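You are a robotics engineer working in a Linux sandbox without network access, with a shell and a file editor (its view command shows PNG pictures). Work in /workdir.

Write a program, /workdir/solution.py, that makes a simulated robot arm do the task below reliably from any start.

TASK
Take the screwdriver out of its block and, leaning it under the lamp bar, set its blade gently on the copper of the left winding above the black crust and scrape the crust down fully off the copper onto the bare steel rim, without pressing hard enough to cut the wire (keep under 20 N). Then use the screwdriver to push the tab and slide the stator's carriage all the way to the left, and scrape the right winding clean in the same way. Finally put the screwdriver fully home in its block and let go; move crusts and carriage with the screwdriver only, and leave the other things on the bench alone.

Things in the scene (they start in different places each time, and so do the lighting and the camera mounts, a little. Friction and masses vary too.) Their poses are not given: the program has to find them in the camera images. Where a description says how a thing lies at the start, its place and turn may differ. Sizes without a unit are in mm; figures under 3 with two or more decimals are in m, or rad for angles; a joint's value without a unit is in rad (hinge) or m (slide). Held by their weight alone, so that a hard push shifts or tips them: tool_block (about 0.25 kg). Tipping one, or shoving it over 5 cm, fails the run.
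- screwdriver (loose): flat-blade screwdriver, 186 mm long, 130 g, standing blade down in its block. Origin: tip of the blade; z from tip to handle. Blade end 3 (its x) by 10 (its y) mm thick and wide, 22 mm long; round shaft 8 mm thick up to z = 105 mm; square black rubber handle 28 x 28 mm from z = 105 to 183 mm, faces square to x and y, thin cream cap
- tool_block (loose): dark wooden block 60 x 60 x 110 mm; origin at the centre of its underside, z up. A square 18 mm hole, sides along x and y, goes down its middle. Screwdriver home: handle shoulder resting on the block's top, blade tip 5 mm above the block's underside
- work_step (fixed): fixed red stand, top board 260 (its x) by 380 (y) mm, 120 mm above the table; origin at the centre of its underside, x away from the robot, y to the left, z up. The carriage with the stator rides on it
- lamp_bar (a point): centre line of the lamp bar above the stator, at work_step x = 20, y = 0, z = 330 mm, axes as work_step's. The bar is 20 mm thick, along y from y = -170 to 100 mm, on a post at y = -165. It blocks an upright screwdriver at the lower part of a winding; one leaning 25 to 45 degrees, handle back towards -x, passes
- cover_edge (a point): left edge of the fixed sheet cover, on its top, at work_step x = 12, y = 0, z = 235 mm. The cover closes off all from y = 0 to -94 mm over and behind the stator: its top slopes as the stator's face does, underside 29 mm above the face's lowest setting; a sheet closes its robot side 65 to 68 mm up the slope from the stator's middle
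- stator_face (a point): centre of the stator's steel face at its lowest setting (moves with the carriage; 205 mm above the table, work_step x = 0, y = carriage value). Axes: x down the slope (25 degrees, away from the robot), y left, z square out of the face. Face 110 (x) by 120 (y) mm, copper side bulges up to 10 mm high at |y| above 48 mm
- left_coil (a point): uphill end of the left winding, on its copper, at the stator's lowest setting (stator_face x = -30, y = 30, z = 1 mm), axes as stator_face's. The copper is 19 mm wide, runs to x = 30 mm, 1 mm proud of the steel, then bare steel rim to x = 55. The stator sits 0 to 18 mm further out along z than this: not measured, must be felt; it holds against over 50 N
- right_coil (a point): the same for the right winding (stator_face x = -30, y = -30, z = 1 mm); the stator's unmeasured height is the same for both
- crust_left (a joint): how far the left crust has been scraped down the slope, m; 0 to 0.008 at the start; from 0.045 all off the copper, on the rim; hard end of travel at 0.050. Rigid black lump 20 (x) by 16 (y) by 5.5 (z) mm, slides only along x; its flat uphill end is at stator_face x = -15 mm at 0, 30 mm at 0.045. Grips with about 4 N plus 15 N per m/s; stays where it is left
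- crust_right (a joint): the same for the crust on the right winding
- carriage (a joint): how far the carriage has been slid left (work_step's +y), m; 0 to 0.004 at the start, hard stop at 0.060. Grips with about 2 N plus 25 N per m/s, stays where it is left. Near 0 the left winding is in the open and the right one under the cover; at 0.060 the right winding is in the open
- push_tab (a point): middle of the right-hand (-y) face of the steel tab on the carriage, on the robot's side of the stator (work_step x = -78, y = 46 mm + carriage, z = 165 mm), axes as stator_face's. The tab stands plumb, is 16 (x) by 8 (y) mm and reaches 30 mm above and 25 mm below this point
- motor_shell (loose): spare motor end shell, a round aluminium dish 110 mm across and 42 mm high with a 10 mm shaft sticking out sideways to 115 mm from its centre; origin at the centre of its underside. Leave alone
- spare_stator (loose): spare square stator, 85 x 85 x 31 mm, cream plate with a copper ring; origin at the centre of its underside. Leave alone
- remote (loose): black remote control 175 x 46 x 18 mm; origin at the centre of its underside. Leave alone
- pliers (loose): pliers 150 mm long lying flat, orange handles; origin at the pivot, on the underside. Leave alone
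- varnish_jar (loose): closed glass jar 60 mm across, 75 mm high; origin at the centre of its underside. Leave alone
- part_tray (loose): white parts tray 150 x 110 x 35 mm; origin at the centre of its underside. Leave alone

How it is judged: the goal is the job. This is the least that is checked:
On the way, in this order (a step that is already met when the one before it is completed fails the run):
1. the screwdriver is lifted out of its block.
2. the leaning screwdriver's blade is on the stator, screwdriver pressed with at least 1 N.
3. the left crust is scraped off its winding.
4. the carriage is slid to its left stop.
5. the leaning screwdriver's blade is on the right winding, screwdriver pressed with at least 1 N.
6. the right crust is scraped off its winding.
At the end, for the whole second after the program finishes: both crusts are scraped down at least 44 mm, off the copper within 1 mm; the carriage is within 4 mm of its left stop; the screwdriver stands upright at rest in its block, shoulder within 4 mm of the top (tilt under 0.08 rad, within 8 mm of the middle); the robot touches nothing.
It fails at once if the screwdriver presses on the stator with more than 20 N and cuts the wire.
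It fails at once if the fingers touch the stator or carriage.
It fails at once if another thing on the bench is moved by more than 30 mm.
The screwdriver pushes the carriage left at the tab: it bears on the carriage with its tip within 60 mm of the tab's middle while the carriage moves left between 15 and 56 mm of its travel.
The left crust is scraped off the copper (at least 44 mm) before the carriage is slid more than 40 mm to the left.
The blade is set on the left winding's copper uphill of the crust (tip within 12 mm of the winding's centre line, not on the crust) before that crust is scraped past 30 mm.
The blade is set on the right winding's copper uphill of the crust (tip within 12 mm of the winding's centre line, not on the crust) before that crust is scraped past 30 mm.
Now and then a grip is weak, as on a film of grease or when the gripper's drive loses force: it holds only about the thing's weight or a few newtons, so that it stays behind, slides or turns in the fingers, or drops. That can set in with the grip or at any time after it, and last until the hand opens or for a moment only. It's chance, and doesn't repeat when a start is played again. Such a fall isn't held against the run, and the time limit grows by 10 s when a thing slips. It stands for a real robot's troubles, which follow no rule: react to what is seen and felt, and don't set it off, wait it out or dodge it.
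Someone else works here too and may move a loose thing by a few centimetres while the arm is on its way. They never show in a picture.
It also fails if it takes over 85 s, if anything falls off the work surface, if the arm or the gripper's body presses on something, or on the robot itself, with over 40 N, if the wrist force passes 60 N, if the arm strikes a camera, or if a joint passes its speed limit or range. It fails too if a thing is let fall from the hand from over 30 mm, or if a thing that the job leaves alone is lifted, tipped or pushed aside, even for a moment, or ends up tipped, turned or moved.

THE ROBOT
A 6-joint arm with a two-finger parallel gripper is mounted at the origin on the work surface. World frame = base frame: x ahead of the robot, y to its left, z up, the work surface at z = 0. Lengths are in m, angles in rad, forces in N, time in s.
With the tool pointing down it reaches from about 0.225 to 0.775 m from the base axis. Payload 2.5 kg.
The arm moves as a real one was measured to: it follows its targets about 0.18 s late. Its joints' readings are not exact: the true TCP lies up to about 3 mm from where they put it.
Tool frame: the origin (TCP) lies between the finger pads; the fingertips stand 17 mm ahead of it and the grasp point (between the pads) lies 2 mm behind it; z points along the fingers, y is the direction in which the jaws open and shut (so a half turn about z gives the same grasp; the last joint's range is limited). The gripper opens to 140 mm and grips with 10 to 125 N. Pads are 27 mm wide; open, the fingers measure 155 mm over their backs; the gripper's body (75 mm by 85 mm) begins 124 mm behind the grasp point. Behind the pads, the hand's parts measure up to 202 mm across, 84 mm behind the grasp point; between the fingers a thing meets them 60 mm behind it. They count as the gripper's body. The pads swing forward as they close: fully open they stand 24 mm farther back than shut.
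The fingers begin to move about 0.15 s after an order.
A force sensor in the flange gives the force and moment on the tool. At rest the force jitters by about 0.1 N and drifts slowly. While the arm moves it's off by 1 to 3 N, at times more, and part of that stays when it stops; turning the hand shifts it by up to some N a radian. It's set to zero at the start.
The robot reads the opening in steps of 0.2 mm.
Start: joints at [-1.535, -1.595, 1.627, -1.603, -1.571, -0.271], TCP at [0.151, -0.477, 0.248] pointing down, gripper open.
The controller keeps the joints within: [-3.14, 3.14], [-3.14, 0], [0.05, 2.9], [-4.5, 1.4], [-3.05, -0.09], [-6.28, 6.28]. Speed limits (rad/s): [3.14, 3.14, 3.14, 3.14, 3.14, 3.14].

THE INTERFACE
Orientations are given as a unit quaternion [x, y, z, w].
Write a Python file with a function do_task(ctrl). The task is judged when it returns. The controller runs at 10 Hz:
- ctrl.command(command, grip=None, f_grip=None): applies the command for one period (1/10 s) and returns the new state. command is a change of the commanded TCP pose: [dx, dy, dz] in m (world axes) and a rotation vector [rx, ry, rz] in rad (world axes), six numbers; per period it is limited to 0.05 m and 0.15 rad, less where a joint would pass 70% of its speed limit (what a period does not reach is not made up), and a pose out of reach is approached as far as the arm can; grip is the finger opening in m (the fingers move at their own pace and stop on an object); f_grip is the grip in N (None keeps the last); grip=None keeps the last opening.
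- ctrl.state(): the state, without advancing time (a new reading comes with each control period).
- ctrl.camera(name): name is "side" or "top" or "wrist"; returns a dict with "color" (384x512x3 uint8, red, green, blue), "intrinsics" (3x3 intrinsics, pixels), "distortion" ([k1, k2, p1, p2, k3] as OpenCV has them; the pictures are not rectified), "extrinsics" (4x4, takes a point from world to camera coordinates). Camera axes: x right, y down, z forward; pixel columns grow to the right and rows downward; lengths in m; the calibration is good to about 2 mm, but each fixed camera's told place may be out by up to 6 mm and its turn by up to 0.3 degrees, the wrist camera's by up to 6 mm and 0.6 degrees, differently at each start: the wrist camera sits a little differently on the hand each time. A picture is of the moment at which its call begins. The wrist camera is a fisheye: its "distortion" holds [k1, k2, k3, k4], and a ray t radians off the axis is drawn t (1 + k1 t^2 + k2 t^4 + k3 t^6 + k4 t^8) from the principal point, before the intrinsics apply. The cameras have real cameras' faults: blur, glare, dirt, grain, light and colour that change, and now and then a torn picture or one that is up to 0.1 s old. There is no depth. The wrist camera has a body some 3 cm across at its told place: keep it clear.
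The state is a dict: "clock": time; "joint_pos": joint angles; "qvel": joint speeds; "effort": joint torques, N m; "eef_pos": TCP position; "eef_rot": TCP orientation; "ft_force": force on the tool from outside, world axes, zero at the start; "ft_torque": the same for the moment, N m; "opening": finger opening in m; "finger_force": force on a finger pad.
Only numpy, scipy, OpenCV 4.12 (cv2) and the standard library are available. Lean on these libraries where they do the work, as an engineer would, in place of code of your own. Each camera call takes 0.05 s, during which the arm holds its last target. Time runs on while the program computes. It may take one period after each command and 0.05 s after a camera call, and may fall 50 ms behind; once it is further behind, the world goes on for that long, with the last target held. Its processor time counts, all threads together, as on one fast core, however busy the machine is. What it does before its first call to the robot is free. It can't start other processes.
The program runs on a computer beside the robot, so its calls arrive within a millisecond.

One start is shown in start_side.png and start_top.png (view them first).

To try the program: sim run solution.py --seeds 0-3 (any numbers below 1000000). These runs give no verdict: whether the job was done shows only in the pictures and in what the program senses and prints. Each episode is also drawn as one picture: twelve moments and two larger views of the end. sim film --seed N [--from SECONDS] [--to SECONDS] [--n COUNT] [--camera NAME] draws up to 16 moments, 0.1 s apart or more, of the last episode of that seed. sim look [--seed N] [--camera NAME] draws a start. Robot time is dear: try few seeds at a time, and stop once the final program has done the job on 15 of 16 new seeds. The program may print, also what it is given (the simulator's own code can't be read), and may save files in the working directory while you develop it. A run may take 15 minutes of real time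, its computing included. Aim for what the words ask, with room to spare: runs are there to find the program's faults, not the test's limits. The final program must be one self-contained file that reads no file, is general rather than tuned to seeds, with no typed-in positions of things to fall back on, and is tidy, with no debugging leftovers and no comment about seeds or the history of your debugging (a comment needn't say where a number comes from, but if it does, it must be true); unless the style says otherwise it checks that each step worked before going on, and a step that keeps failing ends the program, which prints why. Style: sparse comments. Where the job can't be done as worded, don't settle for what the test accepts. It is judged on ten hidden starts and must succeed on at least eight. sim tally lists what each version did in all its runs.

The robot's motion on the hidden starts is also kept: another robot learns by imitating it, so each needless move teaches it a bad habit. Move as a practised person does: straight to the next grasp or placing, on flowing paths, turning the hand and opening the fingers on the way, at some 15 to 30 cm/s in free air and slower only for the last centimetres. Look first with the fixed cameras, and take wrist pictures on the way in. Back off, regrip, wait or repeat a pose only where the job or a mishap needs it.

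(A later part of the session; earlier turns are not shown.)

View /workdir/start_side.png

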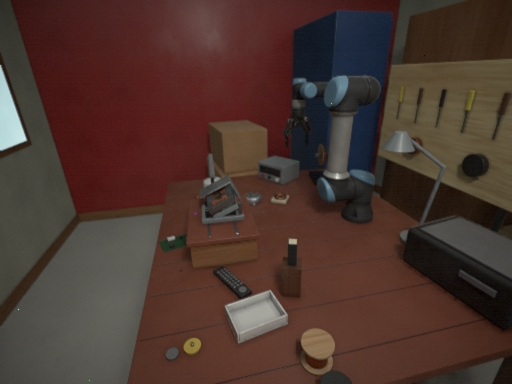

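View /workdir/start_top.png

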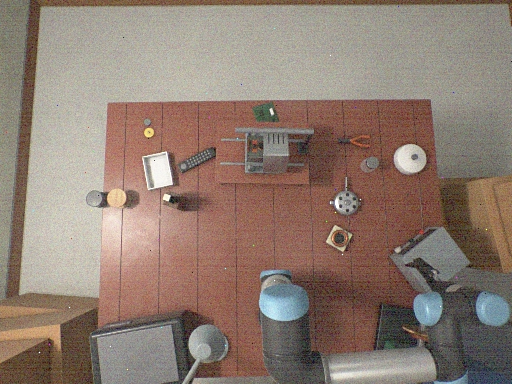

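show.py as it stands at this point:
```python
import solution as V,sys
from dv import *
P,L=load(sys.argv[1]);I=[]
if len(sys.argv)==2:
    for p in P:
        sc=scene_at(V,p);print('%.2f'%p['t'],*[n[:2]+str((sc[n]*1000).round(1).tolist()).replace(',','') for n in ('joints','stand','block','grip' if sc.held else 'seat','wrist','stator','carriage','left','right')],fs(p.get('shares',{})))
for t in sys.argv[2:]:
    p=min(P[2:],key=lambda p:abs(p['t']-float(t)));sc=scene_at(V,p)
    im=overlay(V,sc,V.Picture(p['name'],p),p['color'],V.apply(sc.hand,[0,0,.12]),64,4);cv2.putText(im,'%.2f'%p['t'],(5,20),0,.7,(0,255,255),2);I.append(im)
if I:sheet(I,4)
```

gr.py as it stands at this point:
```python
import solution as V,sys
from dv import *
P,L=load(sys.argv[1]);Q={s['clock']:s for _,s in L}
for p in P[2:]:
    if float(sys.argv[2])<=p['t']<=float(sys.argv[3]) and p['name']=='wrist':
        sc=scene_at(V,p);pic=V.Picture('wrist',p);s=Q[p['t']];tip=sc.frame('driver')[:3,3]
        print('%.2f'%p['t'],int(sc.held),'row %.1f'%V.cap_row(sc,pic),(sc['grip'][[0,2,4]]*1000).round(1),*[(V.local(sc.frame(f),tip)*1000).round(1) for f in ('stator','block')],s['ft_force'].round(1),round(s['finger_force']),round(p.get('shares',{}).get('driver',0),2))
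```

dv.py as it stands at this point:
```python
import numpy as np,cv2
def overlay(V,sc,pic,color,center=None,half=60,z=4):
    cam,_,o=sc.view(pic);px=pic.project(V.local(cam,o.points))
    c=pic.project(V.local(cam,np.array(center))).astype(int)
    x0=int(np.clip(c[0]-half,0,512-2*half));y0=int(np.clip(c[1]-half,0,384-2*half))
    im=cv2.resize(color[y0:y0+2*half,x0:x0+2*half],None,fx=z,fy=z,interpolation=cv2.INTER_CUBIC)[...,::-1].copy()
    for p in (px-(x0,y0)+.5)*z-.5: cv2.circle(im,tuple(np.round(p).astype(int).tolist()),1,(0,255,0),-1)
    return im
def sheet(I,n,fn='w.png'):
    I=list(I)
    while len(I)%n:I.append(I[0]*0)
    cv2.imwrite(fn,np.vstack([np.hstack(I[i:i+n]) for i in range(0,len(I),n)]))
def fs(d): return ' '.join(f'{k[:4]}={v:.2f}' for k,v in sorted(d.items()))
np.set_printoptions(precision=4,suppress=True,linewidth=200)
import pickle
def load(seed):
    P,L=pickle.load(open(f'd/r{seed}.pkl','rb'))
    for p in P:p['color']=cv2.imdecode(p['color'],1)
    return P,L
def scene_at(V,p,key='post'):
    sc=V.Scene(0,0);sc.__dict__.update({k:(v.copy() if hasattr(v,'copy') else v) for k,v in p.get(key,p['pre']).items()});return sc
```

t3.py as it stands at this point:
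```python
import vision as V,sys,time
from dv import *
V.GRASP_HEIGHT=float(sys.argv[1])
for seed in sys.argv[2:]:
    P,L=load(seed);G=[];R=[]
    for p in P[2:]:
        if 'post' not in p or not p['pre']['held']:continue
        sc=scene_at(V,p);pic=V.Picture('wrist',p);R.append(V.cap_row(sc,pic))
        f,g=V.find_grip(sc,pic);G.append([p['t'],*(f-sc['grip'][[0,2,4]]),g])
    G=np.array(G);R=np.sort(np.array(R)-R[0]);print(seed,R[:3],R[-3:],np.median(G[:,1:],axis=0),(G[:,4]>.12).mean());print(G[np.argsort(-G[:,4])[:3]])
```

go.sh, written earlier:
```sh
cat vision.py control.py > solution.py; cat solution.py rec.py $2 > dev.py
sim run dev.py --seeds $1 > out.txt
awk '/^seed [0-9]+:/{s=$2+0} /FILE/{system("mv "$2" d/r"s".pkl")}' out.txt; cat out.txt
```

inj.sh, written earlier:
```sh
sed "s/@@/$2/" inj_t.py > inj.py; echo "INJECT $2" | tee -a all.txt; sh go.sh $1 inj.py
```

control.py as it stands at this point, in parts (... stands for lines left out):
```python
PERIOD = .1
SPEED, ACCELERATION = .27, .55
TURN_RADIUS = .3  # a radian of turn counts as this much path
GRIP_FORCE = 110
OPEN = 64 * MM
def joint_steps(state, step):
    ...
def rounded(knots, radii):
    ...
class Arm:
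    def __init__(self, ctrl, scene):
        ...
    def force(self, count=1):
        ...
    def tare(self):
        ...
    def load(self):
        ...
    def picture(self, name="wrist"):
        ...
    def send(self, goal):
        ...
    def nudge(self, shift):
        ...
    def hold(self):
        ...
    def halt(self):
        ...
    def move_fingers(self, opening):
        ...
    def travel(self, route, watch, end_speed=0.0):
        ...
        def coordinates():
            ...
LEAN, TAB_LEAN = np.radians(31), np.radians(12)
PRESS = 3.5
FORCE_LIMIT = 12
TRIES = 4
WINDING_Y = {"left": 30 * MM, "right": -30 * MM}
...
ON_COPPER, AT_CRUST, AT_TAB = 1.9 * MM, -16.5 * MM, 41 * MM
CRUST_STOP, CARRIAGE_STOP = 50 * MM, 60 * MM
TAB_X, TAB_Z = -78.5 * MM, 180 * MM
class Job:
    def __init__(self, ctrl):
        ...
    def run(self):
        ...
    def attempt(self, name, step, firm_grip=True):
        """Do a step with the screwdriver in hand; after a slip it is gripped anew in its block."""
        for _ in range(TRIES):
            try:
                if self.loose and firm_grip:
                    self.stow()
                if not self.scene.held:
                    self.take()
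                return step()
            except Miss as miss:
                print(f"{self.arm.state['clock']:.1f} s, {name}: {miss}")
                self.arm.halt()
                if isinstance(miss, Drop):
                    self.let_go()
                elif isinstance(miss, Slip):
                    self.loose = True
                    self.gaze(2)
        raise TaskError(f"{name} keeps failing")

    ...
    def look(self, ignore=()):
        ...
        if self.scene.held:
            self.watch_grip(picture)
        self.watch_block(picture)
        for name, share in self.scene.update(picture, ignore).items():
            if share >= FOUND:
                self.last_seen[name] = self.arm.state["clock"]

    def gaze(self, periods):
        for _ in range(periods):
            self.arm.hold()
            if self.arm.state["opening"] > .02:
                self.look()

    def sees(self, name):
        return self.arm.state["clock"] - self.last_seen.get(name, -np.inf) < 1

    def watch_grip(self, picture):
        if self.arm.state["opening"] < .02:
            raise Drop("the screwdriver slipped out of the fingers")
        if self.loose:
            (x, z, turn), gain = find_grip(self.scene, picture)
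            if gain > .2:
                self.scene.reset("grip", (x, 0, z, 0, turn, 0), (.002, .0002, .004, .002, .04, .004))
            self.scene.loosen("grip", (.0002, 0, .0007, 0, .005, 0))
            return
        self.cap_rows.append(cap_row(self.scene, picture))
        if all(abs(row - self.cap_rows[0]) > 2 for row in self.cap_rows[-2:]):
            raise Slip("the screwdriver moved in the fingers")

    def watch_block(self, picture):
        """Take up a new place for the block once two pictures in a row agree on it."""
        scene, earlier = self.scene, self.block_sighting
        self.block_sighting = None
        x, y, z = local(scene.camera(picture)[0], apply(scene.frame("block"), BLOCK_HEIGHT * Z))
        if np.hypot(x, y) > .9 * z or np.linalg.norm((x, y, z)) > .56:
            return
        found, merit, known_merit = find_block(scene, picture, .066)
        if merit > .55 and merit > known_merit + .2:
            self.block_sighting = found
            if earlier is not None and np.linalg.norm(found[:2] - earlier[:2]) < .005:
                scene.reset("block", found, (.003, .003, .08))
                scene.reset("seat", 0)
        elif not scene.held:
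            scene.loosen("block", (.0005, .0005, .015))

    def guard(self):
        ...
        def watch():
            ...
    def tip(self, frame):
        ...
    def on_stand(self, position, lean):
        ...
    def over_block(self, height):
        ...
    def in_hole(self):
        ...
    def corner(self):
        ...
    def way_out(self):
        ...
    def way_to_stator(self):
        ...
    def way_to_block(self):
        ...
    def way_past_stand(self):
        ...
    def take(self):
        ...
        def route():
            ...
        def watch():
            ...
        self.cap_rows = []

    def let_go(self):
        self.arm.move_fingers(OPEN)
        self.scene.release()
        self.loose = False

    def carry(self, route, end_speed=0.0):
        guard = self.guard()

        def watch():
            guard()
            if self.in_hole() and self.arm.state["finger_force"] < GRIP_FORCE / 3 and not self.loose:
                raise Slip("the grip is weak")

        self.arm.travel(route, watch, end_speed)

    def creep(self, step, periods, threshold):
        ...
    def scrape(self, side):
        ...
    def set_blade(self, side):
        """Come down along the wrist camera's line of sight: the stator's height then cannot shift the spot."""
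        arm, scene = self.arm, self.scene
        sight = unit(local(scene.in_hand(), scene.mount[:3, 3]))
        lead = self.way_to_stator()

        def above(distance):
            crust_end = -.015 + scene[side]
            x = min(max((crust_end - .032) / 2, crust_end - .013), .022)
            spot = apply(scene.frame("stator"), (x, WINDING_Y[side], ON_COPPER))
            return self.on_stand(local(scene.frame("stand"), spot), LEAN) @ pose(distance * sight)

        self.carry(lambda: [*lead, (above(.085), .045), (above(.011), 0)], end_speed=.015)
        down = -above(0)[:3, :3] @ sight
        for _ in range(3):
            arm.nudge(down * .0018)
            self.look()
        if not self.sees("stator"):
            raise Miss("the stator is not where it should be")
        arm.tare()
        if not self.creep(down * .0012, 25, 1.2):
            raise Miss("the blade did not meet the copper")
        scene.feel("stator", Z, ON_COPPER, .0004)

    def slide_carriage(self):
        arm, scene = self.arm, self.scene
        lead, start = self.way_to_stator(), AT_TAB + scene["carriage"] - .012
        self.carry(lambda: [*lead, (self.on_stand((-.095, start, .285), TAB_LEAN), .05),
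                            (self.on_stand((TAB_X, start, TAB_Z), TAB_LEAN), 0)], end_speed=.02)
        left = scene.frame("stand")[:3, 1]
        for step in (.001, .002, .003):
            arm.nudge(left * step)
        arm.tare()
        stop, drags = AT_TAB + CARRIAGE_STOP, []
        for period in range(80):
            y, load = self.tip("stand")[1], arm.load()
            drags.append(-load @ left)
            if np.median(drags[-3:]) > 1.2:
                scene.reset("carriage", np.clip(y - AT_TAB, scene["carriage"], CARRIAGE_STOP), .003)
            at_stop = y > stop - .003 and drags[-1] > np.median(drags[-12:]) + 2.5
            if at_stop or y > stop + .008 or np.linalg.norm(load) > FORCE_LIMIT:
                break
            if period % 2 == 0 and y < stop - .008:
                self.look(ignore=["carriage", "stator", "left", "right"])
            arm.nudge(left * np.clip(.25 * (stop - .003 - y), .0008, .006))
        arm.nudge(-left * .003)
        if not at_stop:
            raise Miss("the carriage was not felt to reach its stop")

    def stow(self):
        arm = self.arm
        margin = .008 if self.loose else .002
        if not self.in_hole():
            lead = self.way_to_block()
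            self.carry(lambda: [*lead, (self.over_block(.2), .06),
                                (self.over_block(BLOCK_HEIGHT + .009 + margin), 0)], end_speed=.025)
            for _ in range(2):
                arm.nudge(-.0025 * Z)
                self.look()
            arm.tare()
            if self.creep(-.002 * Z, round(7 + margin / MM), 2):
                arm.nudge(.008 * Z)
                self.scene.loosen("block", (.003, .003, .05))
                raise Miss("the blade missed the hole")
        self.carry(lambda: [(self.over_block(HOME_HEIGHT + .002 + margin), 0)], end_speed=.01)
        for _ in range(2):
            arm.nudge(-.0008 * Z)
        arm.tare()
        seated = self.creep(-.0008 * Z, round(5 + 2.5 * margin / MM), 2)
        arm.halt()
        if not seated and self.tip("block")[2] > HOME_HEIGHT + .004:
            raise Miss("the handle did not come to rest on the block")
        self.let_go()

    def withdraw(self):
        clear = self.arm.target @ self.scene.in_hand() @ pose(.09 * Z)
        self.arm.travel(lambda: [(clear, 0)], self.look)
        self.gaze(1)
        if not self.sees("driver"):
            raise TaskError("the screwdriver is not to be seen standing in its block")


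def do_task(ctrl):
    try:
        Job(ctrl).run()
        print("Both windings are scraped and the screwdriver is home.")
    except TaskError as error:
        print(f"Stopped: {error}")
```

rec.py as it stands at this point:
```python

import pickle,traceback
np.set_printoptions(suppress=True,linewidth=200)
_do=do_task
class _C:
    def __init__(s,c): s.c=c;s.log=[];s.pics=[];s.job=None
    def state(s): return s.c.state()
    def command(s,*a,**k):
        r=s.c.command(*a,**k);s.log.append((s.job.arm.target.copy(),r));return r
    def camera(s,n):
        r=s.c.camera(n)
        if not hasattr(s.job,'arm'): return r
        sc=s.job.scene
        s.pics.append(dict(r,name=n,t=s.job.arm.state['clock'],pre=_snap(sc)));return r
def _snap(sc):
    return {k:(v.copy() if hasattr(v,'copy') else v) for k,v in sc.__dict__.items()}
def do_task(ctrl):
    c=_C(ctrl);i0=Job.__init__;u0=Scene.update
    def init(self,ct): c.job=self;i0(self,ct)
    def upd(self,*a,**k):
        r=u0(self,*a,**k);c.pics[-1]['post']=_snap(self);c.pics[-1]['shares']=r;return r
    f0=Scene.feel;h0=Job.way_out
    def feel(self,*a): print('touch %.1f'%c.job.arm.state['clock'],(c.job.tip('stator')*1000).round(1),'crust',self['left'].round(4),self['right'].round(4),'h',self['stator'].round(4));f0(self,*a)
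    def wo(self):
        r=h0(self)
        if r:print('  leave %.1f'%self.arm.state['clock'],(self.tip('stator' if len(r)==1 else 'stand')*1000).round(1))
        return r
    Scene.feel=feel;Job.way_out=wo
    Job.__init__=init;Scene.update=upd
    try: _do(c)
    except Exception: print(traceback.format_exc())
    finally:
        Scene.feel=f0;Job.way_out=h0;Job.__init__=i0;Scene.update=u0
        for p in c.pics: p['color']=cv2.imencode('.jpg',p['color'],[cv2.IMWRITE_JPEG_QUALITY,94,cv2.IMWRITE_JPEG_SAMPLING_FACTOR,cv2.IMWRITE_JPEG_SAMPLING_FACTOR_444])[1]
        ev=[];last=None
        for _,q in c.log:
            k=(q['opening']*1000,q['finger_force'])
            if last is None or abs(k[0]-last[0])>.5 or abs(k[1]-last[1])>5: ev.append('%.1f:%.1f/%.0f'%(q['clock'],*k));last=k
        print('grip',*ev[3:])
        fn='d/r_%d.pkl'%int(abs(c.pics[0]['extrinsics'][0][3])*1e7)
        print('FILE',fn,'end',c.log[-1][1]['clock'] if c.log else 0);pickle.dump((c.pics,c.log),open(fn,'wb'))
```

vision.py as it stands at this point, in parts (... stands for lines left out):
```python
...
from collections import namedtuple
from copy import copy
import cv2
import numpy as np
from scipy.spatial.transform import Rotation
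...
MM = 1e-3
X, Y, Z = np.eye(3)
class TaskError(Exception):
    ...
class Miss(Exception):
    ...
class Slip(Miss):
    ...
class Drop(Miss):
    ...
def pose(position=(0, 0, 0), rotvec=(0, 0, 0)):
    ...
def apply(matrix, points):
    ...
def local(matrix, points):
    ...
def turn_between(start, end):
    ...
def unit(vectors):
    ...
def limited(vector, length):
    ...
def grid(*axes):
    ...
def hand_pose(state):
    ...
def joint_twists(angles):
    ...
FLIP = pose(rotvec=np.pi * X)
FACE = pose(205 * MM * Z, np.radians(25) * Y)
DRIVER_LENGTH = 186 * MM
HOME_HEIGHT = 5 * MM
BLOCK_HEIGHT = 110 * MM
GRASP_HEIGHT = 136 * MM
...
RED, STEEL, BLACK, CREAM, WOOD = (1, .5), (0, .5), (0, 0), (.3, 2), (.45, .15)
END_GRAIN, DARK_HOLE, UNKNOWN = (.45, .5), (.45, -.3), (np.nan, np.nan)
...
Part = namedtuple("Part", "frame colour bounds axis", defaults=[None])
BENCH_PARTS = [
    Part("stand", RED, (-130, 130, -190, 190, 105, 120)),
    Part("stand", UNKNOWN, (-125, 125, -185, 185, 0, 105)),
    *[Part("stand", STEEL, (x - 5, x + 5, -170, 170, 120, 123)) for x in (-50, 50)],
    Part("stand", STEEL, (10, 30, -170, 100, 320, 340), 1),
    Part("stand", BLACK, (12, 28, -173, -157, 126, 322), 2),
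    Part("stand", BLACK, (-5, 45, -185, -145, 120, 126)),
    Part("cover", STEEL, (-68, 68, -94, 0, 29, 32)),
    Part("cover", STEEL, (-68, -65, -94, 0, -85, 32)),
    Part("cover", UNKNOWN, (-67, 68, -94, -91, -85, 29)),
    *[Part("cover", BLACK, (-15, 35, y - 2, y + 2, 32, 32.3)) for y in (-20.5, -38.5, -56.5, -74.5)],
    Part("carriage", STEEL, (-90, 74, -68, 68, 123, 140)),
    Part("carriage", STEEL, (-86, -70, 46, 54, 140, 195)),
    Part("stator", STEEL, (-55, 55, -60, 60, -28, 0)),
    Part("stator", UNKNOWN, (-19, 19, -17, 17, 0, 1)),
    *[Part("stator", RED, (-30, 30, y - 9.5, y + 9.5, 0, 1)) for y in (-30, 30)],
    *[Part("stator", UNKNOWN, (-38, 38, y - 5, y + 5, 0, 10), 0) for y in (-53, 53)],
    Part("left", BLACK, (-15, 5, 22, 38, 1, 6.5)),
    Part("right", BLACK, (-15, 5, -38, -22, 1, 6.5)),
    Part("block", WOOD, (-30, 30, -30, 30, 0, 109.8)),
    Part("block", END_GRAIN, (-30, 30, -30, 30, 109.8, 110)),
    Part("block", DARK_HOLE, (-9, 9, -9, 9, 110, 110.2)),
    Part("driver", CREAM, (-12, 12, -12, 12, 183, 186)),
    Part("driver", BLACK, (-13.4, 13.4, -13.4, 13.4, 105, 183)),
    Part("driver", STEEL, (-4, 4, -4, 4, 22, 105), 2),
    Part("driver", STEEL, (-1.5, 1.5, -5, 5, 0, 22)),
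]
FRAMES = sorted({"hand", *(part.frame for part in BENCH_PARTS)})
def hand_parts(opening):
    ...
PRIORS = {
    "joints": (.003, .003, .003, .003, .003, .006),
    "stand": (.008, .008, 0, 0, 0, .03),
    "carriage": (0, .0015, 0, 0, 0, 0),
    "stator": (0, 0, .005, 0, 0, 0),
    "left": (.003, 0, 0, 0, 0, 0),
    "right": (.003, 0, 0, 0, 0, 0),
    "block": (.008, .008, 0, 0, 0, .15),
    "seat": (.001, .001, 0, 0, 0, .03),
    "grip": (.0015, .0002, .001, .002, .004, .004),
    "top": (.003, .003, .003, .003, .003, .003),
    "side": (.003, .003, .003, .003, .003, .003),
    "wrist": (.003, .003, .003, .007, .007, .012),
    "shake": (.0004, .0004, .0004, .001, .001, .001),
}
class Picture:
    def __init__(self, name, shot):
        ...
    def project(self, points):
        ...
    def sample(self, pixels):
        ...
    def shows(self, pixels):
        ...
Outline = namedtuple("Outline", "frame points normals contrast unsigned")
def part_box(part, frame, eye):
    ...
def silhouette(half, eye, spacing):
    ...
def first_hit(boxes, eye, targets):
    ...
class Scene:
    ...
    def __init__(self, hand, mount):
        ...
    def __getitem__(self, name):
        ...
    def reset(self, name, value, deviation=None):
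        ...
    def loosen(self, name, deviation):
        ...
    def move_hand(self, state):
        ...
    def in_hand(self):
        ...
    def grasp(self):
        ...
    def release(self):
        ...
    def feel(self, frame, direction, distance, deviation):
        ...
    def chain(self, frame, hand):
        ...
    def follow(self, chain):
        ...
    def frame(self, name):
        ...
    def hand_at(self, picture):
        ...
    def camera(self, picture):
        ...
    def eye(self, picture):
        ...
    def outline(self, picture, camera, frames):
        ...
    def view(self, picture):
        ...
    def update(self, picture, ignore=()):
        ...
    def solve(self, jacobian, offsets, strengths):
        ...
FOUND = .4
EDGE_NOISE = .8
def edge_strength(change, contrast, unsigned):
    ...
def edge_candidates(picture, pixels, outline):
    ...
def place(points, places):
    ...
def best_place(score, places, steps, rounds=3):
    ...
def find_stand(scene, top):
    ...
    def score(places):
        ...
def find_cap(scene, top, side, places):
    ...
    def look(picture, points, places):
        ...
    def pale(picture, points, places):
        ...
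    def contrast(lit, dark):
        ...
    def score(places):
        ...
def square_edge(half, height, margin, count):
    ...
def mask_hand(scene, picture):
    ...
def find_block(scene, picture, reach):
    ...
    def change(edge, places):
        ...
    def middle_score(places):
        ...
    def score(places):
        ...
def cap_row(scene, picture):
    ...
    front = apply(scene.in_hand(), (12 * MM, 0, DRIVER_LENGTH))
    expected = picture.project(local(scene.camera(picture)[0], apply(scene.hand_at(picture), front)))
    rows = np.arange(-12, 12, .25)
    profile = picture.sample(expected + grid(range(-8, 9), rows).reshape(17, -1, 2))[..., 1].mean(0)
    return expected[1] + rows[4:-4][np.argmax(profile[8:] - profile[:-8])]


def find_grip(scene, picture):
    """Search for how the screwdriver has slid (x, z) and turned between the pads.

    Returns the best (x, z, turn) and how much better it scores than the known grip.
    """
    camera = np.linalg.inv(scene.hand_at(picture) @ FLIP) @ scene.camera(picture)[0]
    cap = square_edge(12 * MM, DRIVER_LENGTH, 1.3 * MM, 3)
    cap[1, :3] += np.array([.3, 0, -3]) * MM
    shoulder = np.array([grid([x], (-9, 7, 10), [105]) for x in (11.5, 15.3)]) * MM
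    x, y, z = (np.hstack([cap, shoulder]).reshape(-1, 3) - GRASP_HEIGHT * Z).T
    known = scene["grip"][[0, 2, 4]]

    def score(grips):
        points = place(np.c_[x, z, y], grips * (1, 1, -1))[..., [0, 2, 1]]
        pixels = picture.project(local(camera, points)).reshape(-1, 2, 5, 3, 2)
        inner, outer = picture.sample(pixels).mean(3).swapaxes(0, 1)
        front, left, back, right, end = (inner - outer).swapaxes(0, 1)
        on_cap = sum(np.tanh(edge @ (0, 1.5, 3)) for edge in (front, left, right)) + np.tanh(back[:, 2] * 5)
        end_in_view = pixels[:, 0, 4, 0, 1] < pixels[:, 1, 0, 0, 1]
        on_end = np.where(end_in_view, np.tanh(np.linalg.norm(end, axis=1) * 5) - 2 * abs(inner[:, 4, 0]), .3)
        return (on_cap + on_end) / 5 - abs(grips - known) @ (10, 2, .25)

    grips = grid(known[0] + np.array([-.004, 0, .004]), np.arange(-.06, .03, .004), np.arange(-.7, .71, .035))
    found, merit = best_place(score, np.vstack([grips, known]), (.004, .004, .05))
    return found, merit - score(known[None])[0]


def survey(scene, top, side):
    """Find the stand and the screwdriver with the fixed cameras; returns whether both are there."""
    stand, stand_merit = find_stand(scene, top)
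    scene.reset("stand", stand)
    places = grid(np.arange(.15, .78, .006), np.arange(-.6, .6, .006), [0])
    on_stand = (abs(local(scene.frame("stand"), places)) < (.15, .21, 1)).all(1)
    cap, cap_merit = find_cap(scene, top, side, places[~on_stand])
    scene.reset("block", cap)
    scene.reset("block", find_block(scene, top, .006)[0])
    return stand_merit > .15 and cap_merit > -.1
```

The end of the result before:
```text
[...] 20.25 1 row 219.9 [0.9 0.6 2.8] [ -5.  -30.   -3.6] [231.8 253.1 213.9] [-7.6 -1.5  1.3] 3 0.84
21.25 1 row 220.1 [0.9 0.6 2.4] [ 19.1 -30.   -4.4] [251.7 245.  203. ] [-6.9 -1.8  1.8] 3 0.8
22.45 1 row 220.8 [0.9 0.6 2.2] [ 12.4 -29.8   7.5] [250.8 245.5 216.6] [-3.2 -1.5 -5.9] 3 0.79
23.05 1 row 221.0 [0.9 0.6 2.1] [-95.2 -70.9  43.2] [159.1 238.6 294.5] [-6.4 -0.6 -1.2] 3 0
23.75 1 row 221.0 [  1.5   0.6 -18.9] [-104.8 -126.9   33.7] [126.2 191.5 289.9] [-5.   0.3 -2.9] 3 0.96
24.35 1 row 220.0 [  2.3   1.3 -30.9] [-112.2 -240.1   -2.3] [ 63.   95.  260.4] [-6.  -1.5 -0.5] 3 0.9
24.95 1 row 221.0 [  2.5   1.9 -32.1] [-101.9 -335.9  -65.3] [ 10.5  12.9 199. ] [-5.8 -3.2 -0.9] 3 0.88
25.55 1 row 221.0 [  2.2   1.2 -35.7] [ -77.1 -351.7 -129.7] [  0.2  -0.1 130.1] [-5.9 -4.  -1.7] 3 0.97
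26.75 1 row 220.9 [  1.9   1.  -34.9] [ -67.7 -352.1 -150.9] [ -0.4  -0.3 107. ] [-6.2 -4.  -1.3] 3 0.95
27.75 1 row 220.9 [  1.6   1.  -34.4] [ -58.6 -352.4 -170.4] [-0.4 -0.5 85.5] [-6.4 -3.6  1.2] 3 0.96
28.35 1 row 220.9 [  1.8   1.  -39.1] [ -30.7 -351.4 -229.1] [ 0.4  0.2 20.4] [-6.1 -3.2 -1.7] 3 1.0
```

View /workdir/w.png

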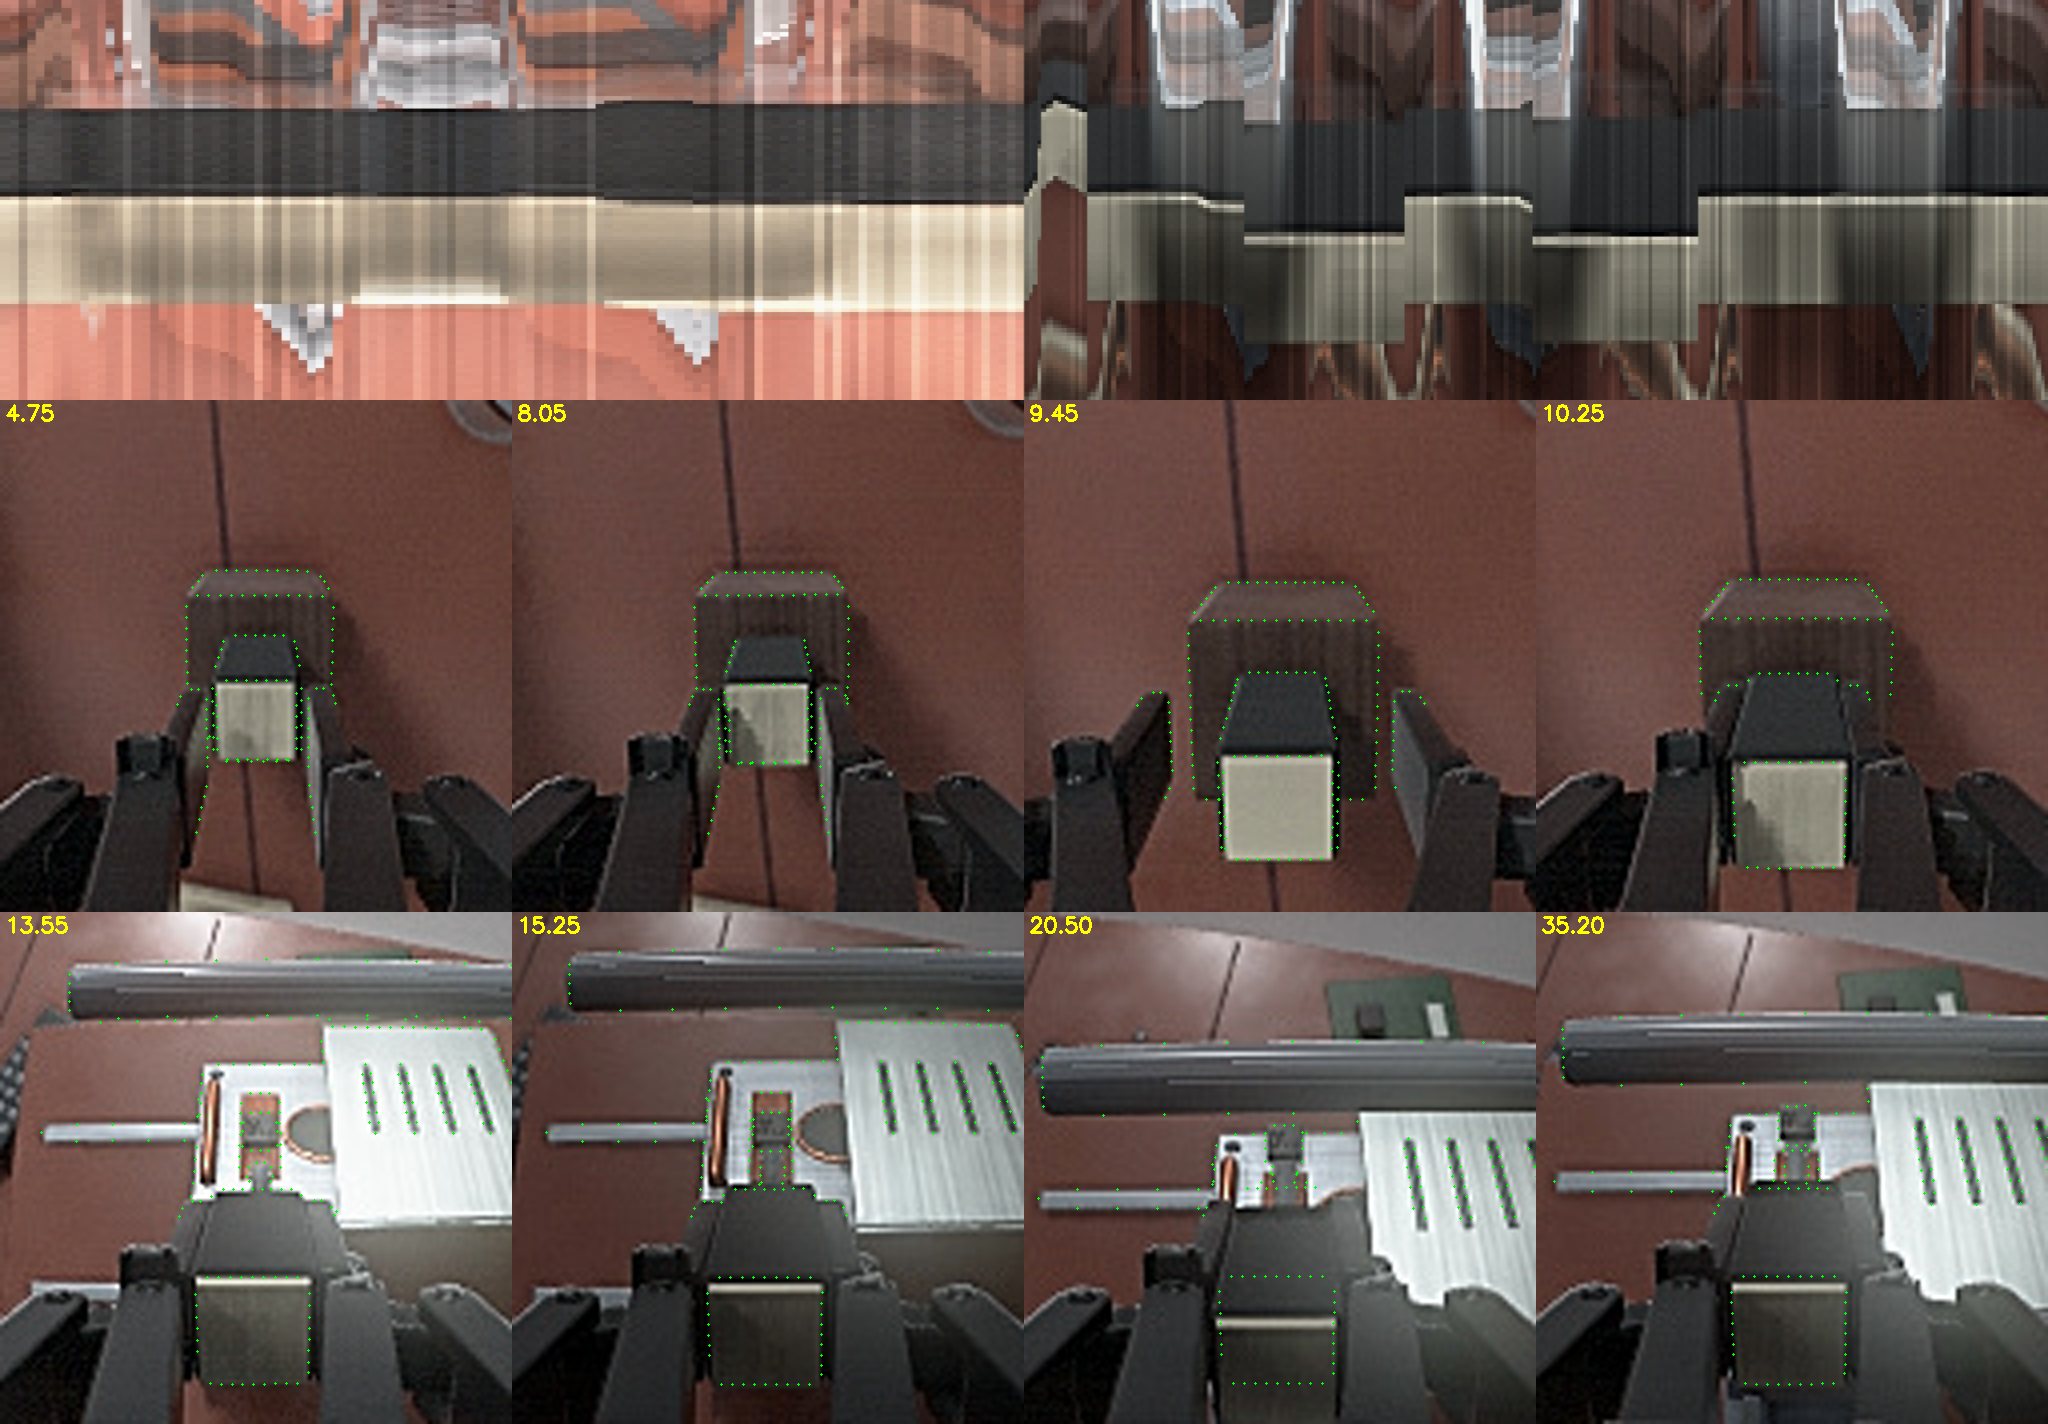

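```bash
cd /workdir; python3 - <<'E'
s=open('control.py').read()
for a,b in [("TRIES = 4","TRIES = 6"),
('''            raise Drop("the screwdriver slipped out of the fingers")
''','''            if np.hypot(*self.tip("block")[:2]) > .02:
                raise TaskError("the screwdriver fell from the fingers away from its block")
            raise Drop("the screwdriver stayed behind")
'''),
("self.cap_rows[0]) > 2 for","self.cap_rows[0]) > 1.8 for"),
('''        elif isinstance(miss, Slip):
                    self.loose = True
                    self.gaze(2)
''','''        elif isinstance(miss, Slip):
                    self.loose = True
'''),
('''    def gaze(self, periods):
        for _ in range(periods):
            self.arm.hold()
            if self.arm.state["opening"] > .02:
                self.look()

''',''),
("        self.gaze(1)\n",""),
('''    def watch_block(self''','''    def check_grip_force(self):
        if self.arm.state["finger_force"] < .75 * GRIP_FORCE:
            raise Slip("the grip is weak")

    def watch_block(self'''),
('''    def carry(self, route, end_speed=0.0):
        guard''','''    def carry(self, route, end_speed):
        """Bring the screwdriver to its work, but not out of the block with a weak grip."""
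        guard'''),
('''            if self.in_hole() and self.arm.state["finger_force"] < GRIP_FORCE / 3 and not self.loose:
                raise Slip("the grip is weak")
''','''            if self.in_hole():
                self.check_grip_force()
'''),
('''        arm.tare()
        if not self.creep(down''','''        self.check_grip_force()
        arm.tare()
        if not self.creep(down'''),
('''        scene.feel("stator", Z, ON_COPPER, .0004)''','''        if abs(self.tip("stator")[2] - ON_COPPER) < .004:
            scene.feel("stator", Z, ON_COPPER, .0004)'''),
]:
    assert a in s,a; s=s.replace(a,b)
a=s.index("    def stow");b=s.index("    def withdraw")
s=s[:a]+'''    def stow(self):
        arm = self.arm
        if self.loose:
            self.look()
        margin = .006 if self.loose else .004
        if not self.in_hole():
            self.enter_hole(margin)
        if self.tip("block")[2] > HOME_HEIGHT + margin:
            arm.travel(lambda: [(self.over_block(HOME_HEIGHT + margin), 0)], self.guard(), end_speed=.01)
            for _ in range(2):
                arm.nudge(-.0008 * Z)
        arm.tare()
        seated = self.creep(-.0008 * Z, round(2 * margin / MM), 2)
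        arm.halt()
        if not seated and self.tip("block")[2] > HOME_HEIGHT + margin:
            raise Miss("the handle did not come to rest on the block")
        self.let_go()

    def enter_hole(self, margin):
        arm, lead = self.arm, self.way_to_block()
        x, y, z = self.tip("block")
        approach = .2 if np.hypot(x, y) > .02 else max(z, .145)
        arm.travel(lambda: [*lead, (self.over_block(approach), .06),
                            (self.over_block(BLOCK_HEIGHT + .005 + 2 * margin), 0)], self.guard(), end_speed=.03)
        for _ in range(2):
            arm.nudge(-.003 * Z)
            self.look()
        arm.tare()
        if self.creep(-.0025 * Z, round(1.6 * margin / MM), 2):
            arm.nudge(.008 * Z)
            self.scene.loosen("block", (.003, .003, .05))
            raise Miss("the blade missed the hole")

'''+s[b:]
open('control.py','w').write(s)
s=open('rec.py').read()
s=s.replace("    Scene.feel=feel;","""    r0=Scene.reset
    def rs(self,n,v,*a):
        if n=='block' and a: print('  refound %.1f'%c.job.arm.state['clock'],(v-self[n]).round(3))
        r0(self,n,v,*a)
    Scene.reset=rs;Scene.feel=feel;""").replace("Scene.feel=f0;","Scene.reset=r0;Scene.feel=f0;")
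open('rec.py','w').write(s)
E
cat > mv.py <<'E'

_c0=_C.command
_ev=[(2.6,(.025,-.025,.2)),(24.5,(-.02,.03,-.2))]
def _cmd(s,*a):
    if _ev and s.job.arm.state['clock']>_ev[0][0]:
        sc=s.job.scene;sc.mean[sc.slots['block']]+=_ev.pop(0)[1]
    return _c0(s,*a)
_C.command=_cmd
E
sh inj.sh 0 6.3,99,.02803; echo INJECT move >> all.txt; sh go.sh 16 mv.py
```

```text
INJECT 6.3,99,.02803
seed 0: ran (18.5 s)
  peaks : {'wrist_N': 5.8, 'joint_speed': 0.32}
    6.9 s, scraping the left winding: the screwdriver moved in the fingers
      leave 7.0 [-61.9  30.  236. ]
    16.1 s, scraping the left winding: the screwdriver is not to be seen in its block
    16.3 s, scraping the left winding: the screwdriver is not to be seen in its block
    16.6 s, scraping the left winding: the screwdriver is not to be seen in its block
    16.8 s, scraping the left winding: the screwdriver is not to be seen in its block
    17.1 s, scraping the left winding: the screwdriver is not to be seen in its block
    Stopped: scraping the left winding keeps failing
    grip 0.7:63.9/0 3.5:54.0/0 3.6:29.2/1 3.7:26.6/107 6.6:27.0/76 6.8:28.0/0 14.5:38.0/0 14.6:62.1/0 14.7:63.9/0
    FILE d/r_567348.pkl end 17.2
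1 run
seed 16: ran (32.4 s, 0.15 s of it while the program computed)
  peaks : {'wrist_N': 11.06, 'joint_speed': 0.37}
      refound 3.0 [-0.025  0.025 -0.196]
    touch 8.9 [-22.   29.4   1.1] crust 0.0004 0.004 h 0.0102
      leave 12.4 [34.  29.2  1. ]
      leave 16.4 [-79.8 101.1 179.6]
    touch 19.4 [-19.5 -30.1   1.4] crust 0.0475 0.006 h 0.0102
      leave 22.8 [ 34.2 -30.    1.2]
      refound 25.8 [ 0.021 -0.03   0.243]
    Both windings are scraped and the screwdriver is home.
    grip 0.7:63.9/0 4.1:54.0/0 4.2:29.2/0 4.3:26.4/107 29.8:36.3/0 29.9:61.3/0 30.0:63.9/0
    FILE d/r_858107.pkl end 30.9
1 run
```

```bash
cd /workdir; python3 show.py 0 6.6 6.75 6.9 7.6; cp w.png w1.png; sh inj.sh 0 6.0,99,.027965;  python3 gr.py 0 6 19 | awk 'NR%3==0'; python3 show.py 0 8 10 12 13;python3 -c "
import cv2,numpy as np
cv2.imwrite('w.png',np.vstack([cv2.imread('w1.png'),cv2.imread('w.png')]))"
```

View /workdir/w.png

```text
INJECT 6.0,99,.027965
seed 0: ran (16.7 s)
  peaks : {'wrist_N': 5.8, 'joint_speed': 0.26}
    6.9 s, scraping the left winding: the screwdriver moved in the fingers
      leave 7.0 [-27.8  29.4  14. ]
    14.3 s, scraping the left winding: the fingers did not close flat on the handle
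    14.5 s, scraping the left winding: the screwdriver is not to be seen in its block
    14.8 s, scraping the left winding: the screwdriver is not to be seen in its block
    15.0 s, scraping the left winding: the screwdriver is not to be seen in its block
    15.2 s, scraping the left winding: the screwdriver is not to be seen in its block
    Stopped: scraping the left winding keeps failing
    grip 0.7:63.9/0 3.5:54.0/0 3.6:29.2/1 3.7:26.6/107 6.3:27.0/76 6.5:28.0/2 12.9:38.0/0 13.1:62.1/0 13.2:63.9/0 13.7:54.0/0 13.8:29.2/0 13.9:4.1/0 14.0:0.0/0 14.1:9.9/0 14.2:34.9/0 14.3:59.9/0 14.4:63.9/0
    FILE d/r_567348.pkl end 15.4
1 run
6.30 1 row 218.9 [0.6 0.4 4.8] [-87.8  -9.4  48. ] [169.8 237.9 294.8] [-6.3 -3.3 -2.2] 76 0.98
6.75 1 row 217.1 [0.6 0.3 5.1] [-45.   29.6  24.5] [211.4 262.6 255.6] [-4.3 -2.1 -3.5] 1 0.5
7.20 1 row 215.9 [3.5 1.1 2.4] [-28.1  29.4  12.7] [220.8 258.3 237.8] [-4.  -1.8 -4.7] 1 0.8
7.65 1 row 215.2 [3.8 2.4 9.8] [-76.7  26.1  44.3] [191.4 267.  287.1] [-5.3  0.4 -3.3] 1 0.79
8.10 1 row 215.1 [ 3.7  2.8 16.7] [-106.7  -68.    31.4] [125.1 192.5 288.1] [-4.5 -0.4 -2.3] 1 0.8
8.55 1 row 215.1 [ 3.3  2.5 20.5] [-113.6 -173.8   -0.6] [ 66.2 102.3 262.1] [-5.  -1.9 -2.8] 1 0.64
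9.00 1 row 215.1 [ 3.2  1.7 18.6] [-108.9 -255.2  -42.9] [ 22.1  32.4 221.7] [-6.1 -3.8  0. ] 1 0.66
9.45 1 row 215.2 [ 2.8  1.1 21.4] [ -89.8 -291.8 -102.4] [  0.8   1.5 159.7] [-5.8 -3.6 -0.6] 1 0.71
9.90 1 row 215.9 [ 2.6 -0.5 17.3] [ -75.9 -293.4 -132.4] [  0.1   0.  126.6] [-6.5 -3.3 -1.3] 1 0.66
10.75 1 row 215.0 [ 2.7 -0.5 12.9] [ -67.8 -293.2 -147.8] [  0.9   0.  109.2] [-6.3 -3.9 -0.8] 1 0.66
11.50 1 row 215.1 [ 2.4  0.3 22.8] [ -58.6 -293.9 -171. ] [-0.7 -0.1 84.3] [-6.2 -3.8 -2.4] 1 0.8
11.95 1 row 214.2 [ 2.6 -1.5 26.2] [ -35.2 -293.7 -221. ] [-0.5  0.1 29.2] [-5.  -4.2 -1.8] 1 0.81
13.30 0 row 230.2 [ 2.8 -2.5 28.8] [ -25.  -293.8 -242.9] [-0.1 -0.3  5. ] [-5.9 -3.9 -0.4] 0 0.18
14.75 0 row 228.9 [ 2.8 -2.4 28.9] [ -24.7 -293.8 -242.7] [-0.2 -0.3  5. ] [-6.4 -3.6  0.2] 0 0.15
```

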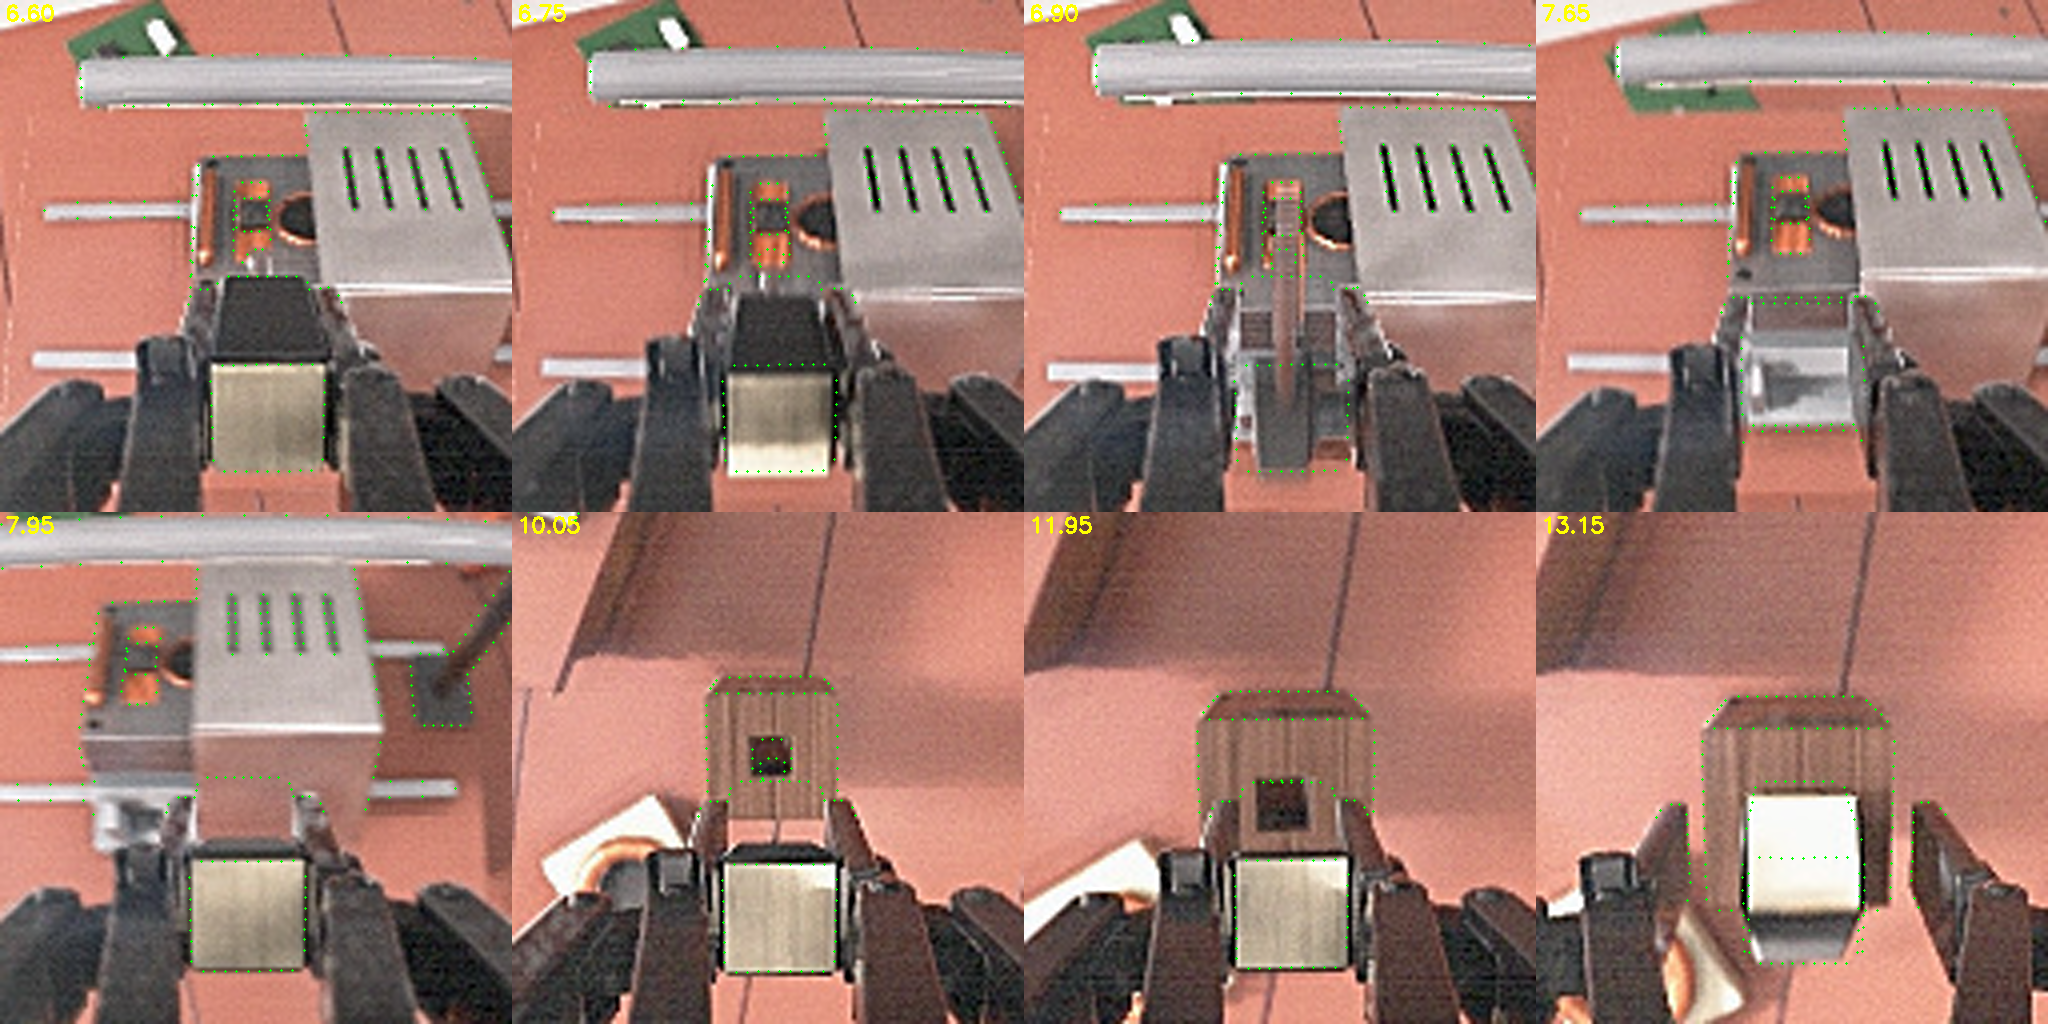

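```bash
cd /workdir; cp d/r0.pkl d/rsw.pkl; cp d/r1.pkl d/rsl.pkl; python3 - <<'E'
s=open('vision.py').read()
a=s.index("def find_grip");b=s.index("def survey")
s=s[:a]+'''def find_grip(scene, picture):
    """Search for how the screwdriver has slid and turned between the pads.

    The cap shows the slide, the handle's outline the turn. Returns the best grip and how much
    better it scores than the known one.
    """
    camera = np.linalg.inv(scene.hand_at(picture) @ FLIP) @ scene.camera(picture)[0]
    cap = square_edge(12 * MM, 0, 1.3 * MM, 3)
    cap[1, :3] += np.array([.3, 0, -3]) * MM
    corners = grid((13.4, -13.4), [0], (-3, -81)) * MM
    columns, rows = np.array([-9, -7, -5, 5, 7, 9]), np.arange(picture.channels.shape[0])
    middle = picture.project(local(camera, np.zeros(3)))[0]
    profile = picture.sample(grid(middle + columns, rows).reshape(len(columns), -1, 2)).mean(0)[:, :2]
    slope = np.linalg.norm(np.gradient(profile, axis=0), axis=1)
    unlike_handle = np.cumsum((abs(profile[:, 0]) - .12).clip(0, .15) + (slope - .04).clip(0, .15))

    def pixels(points, places):
        """Places are the cap's x and z in the hand, and the turn."""
        in_hand = place(points.reshape(-1, 3)[:, [0, 2, 1]], places * (1, 1, -1))[..., [0, 2, 1]]
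        return picture.project(local(camera, in_hand))

    def cap_score(places):
        inner, outer = picture.sample(pixels(cap, places)).reshape(-1, 2, 4, 3, 3).mean(3).swapaxes(0, 1)
        front, left, back, right = (inner - outer).swapaxes(0, 1)
        edges = sum(np.tanh(edge @ (0, 1.5, 3)) for edge in (front, left, right)) + np.tanh(5 * back[:, 2])
        return edges - abs(places - known) @ (15, 10, .5)

    def score(places):
        front_top, front_end, back_top, back_end = pixels(corners, places)[..., 1].T
        front, back = np.minimum(front_top, front_end), np.maximum(back_top, back_end)
        faces = np.interp([front + 2, front_top - 2, back_top + 2, back - 2], rows, unlike_handle)
        return (cap_score(places) + np.tanh(10 * np.interp([front, back], rows, slope)).T @ (1, .4)
                - (faces[1::2] - faces[::2]).clip(0, 2).sum(0))

    x, _, z = apply(FLIP @ scene.in_hand(), DRIVER_LENGTH * Z)
    known = np.array([x, z, scene["grip"][4]])
    places = grid(np.arange(-.024, .025, .002), np.arange(-.03, .075, .004), known[2:])
    likely = np.vstack([known, places[np.argsort(-cap_score(places))[:12]]]) * (1, 1, 0)
    turned = (likely[:, None] + grid([0], [0], np.arange(-.7, .71, .02))).reshape(-1, 3)
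    (x, z, turn), merit = best_place(score, turned, (.002, .004, .02))
    x, _, z = apply(pose((x, 0, z), turn * Y), (GRASP_HEIGHT - DRIVER_LENGTH) * Z)
    return np.array([x, 0, z, 0, turn, 0]), merit - score(known[None])[0]


'''+s[b:]
open('vision.py','w').write(s)
E
cat > t3.py <<'E'
import vision as V,sys,time
from dv import *
for seed in sys.argv[1:]:
    P,L=load(seed);G=[];V.GRASP_HEIGHT=.146 if seed in('9','11','12','14') else .136
    for p in P[2:]:
        if 'post' not in p or not p['pre']['held']:continue
        sc=scene_at(V,p);pic=V.Picture('wrist',p)
        f,g=V.find_grip(sc,pic);G.append([p['t'],*(f-sc['grip'])[[0,2,4]],g])
    G=np.array(G);print(seed,np.median(G[:,1:],axis=0),G[np.argsort(-G[:,4])[:2]].ravel(),np.minimum(G[1:,4],G[:-1,4]).max())
    if seed=='sw':print(G[16::3])
E
python3 t3.py sw sl 5 9 10 11 12 13 14 16
```

```text
sw [-0.0125 -0.0004  0.2318  2.2384] [ 8.55   -0.0124 -0.0019  0.2345  2.9954  9.6    -0.0128 -0.0014  0.2324  2.9902] 2.9772903497831718
[[ 6.3    -0.0002  0.0001  0.0027  0.0037]
 [ 6.75   -0.0048 -0.0004  0.1199  1.2861]
 [ 7.35   -0.0176 -0.0024  0.326   1.0509]
 [ 7.8    -0.0171 -0.0027  0.3108  2.7299]
 [ 8.25   -0.0125 -0.0017  0.2388  2.659 ]
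 [ 8.7    -0.0127 -0.0006  0.241   2.7205]
 [ 9.15   -0.0127 -0.0018  0.2385  2.2523]
 [ 9.6    -0.0128 -0.0014  0.2324  2.9902]
 [10.05   -0.0125 -0.0003  0.2403  2.7362]
 [11.1    -0.0125 -0.0007  0.2345  2.692 ]
 [11.65   -0.0124 -0.0017  0.2243  2.8272]
 [12.1    -0.0147  0.0015  0.2888  2.7246]]
sl [-0.0002  0.0007  0.022   0.1094] [ 4.35   -0.0168 -0.0103  0.3201  3.8261 20.5    -0.0362  0.0167  0.6608  2.907 ] 1.210407074348038
5 [-0.0002  0.0002  0.0106  0.0252] [17.35   -0.0127  0.0016  0.2688  0.6339 16.85   -0.0127  0.0016  0.2686  0.6327] 0.6258099212229267
9 [-0.0141  0.0025  0.2973  0.259 ] [ 8.1583  0.0058  0.01   -0.0269  0.8308 13.9083 -0.0234  0.0094  0.6948  0.8295] 0.790053864965488
10 [0.     0.001  0.0102 0.0372] [26.95   -0.0243  0.0077  0.5147  0.5339 10.45   -0.0157  0.0049  0.3289  0.4664] 0.4339919067178277
11 [0.0006 0.0042 0.0226 0.1388] [10.15   -0.0102  0.0101  0.3095  1.213  20.9    -0.0108  0.0087  0.3246  0.9167] 0.83141006126221
12 [0.0026 0.0092 0.0462 0.5818] [12.9583 -0.0057  0.0191  0.2785  1.2586  9.1583 -0.0057  0.0192  0.2807  1.0873] 0.9949901397395933
13 [-0.0001  0.      0.0106  0.0408] [21.7    -0.0144  0.0079  0.3213  0.5575 10.5    -0.0154  0.0078  0.3408  0.5531] 0.49804963489493836
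14 [-0.015  -0.0019  0.3162  0.2145] [26.2    -0.0172  0.0007  0.446   0.7452 15.05   -0.0156 -0.0072  0.3246  0.6893] 0.5073752491830841
16 [-0.0004  0.0003  0.0191  0.0806] [13.4    -0.0188 -0.0047  0.3318  0.7632 17.15   -0.019  -0.0045  0.3375  0.5891] 0.4059380980789258
```

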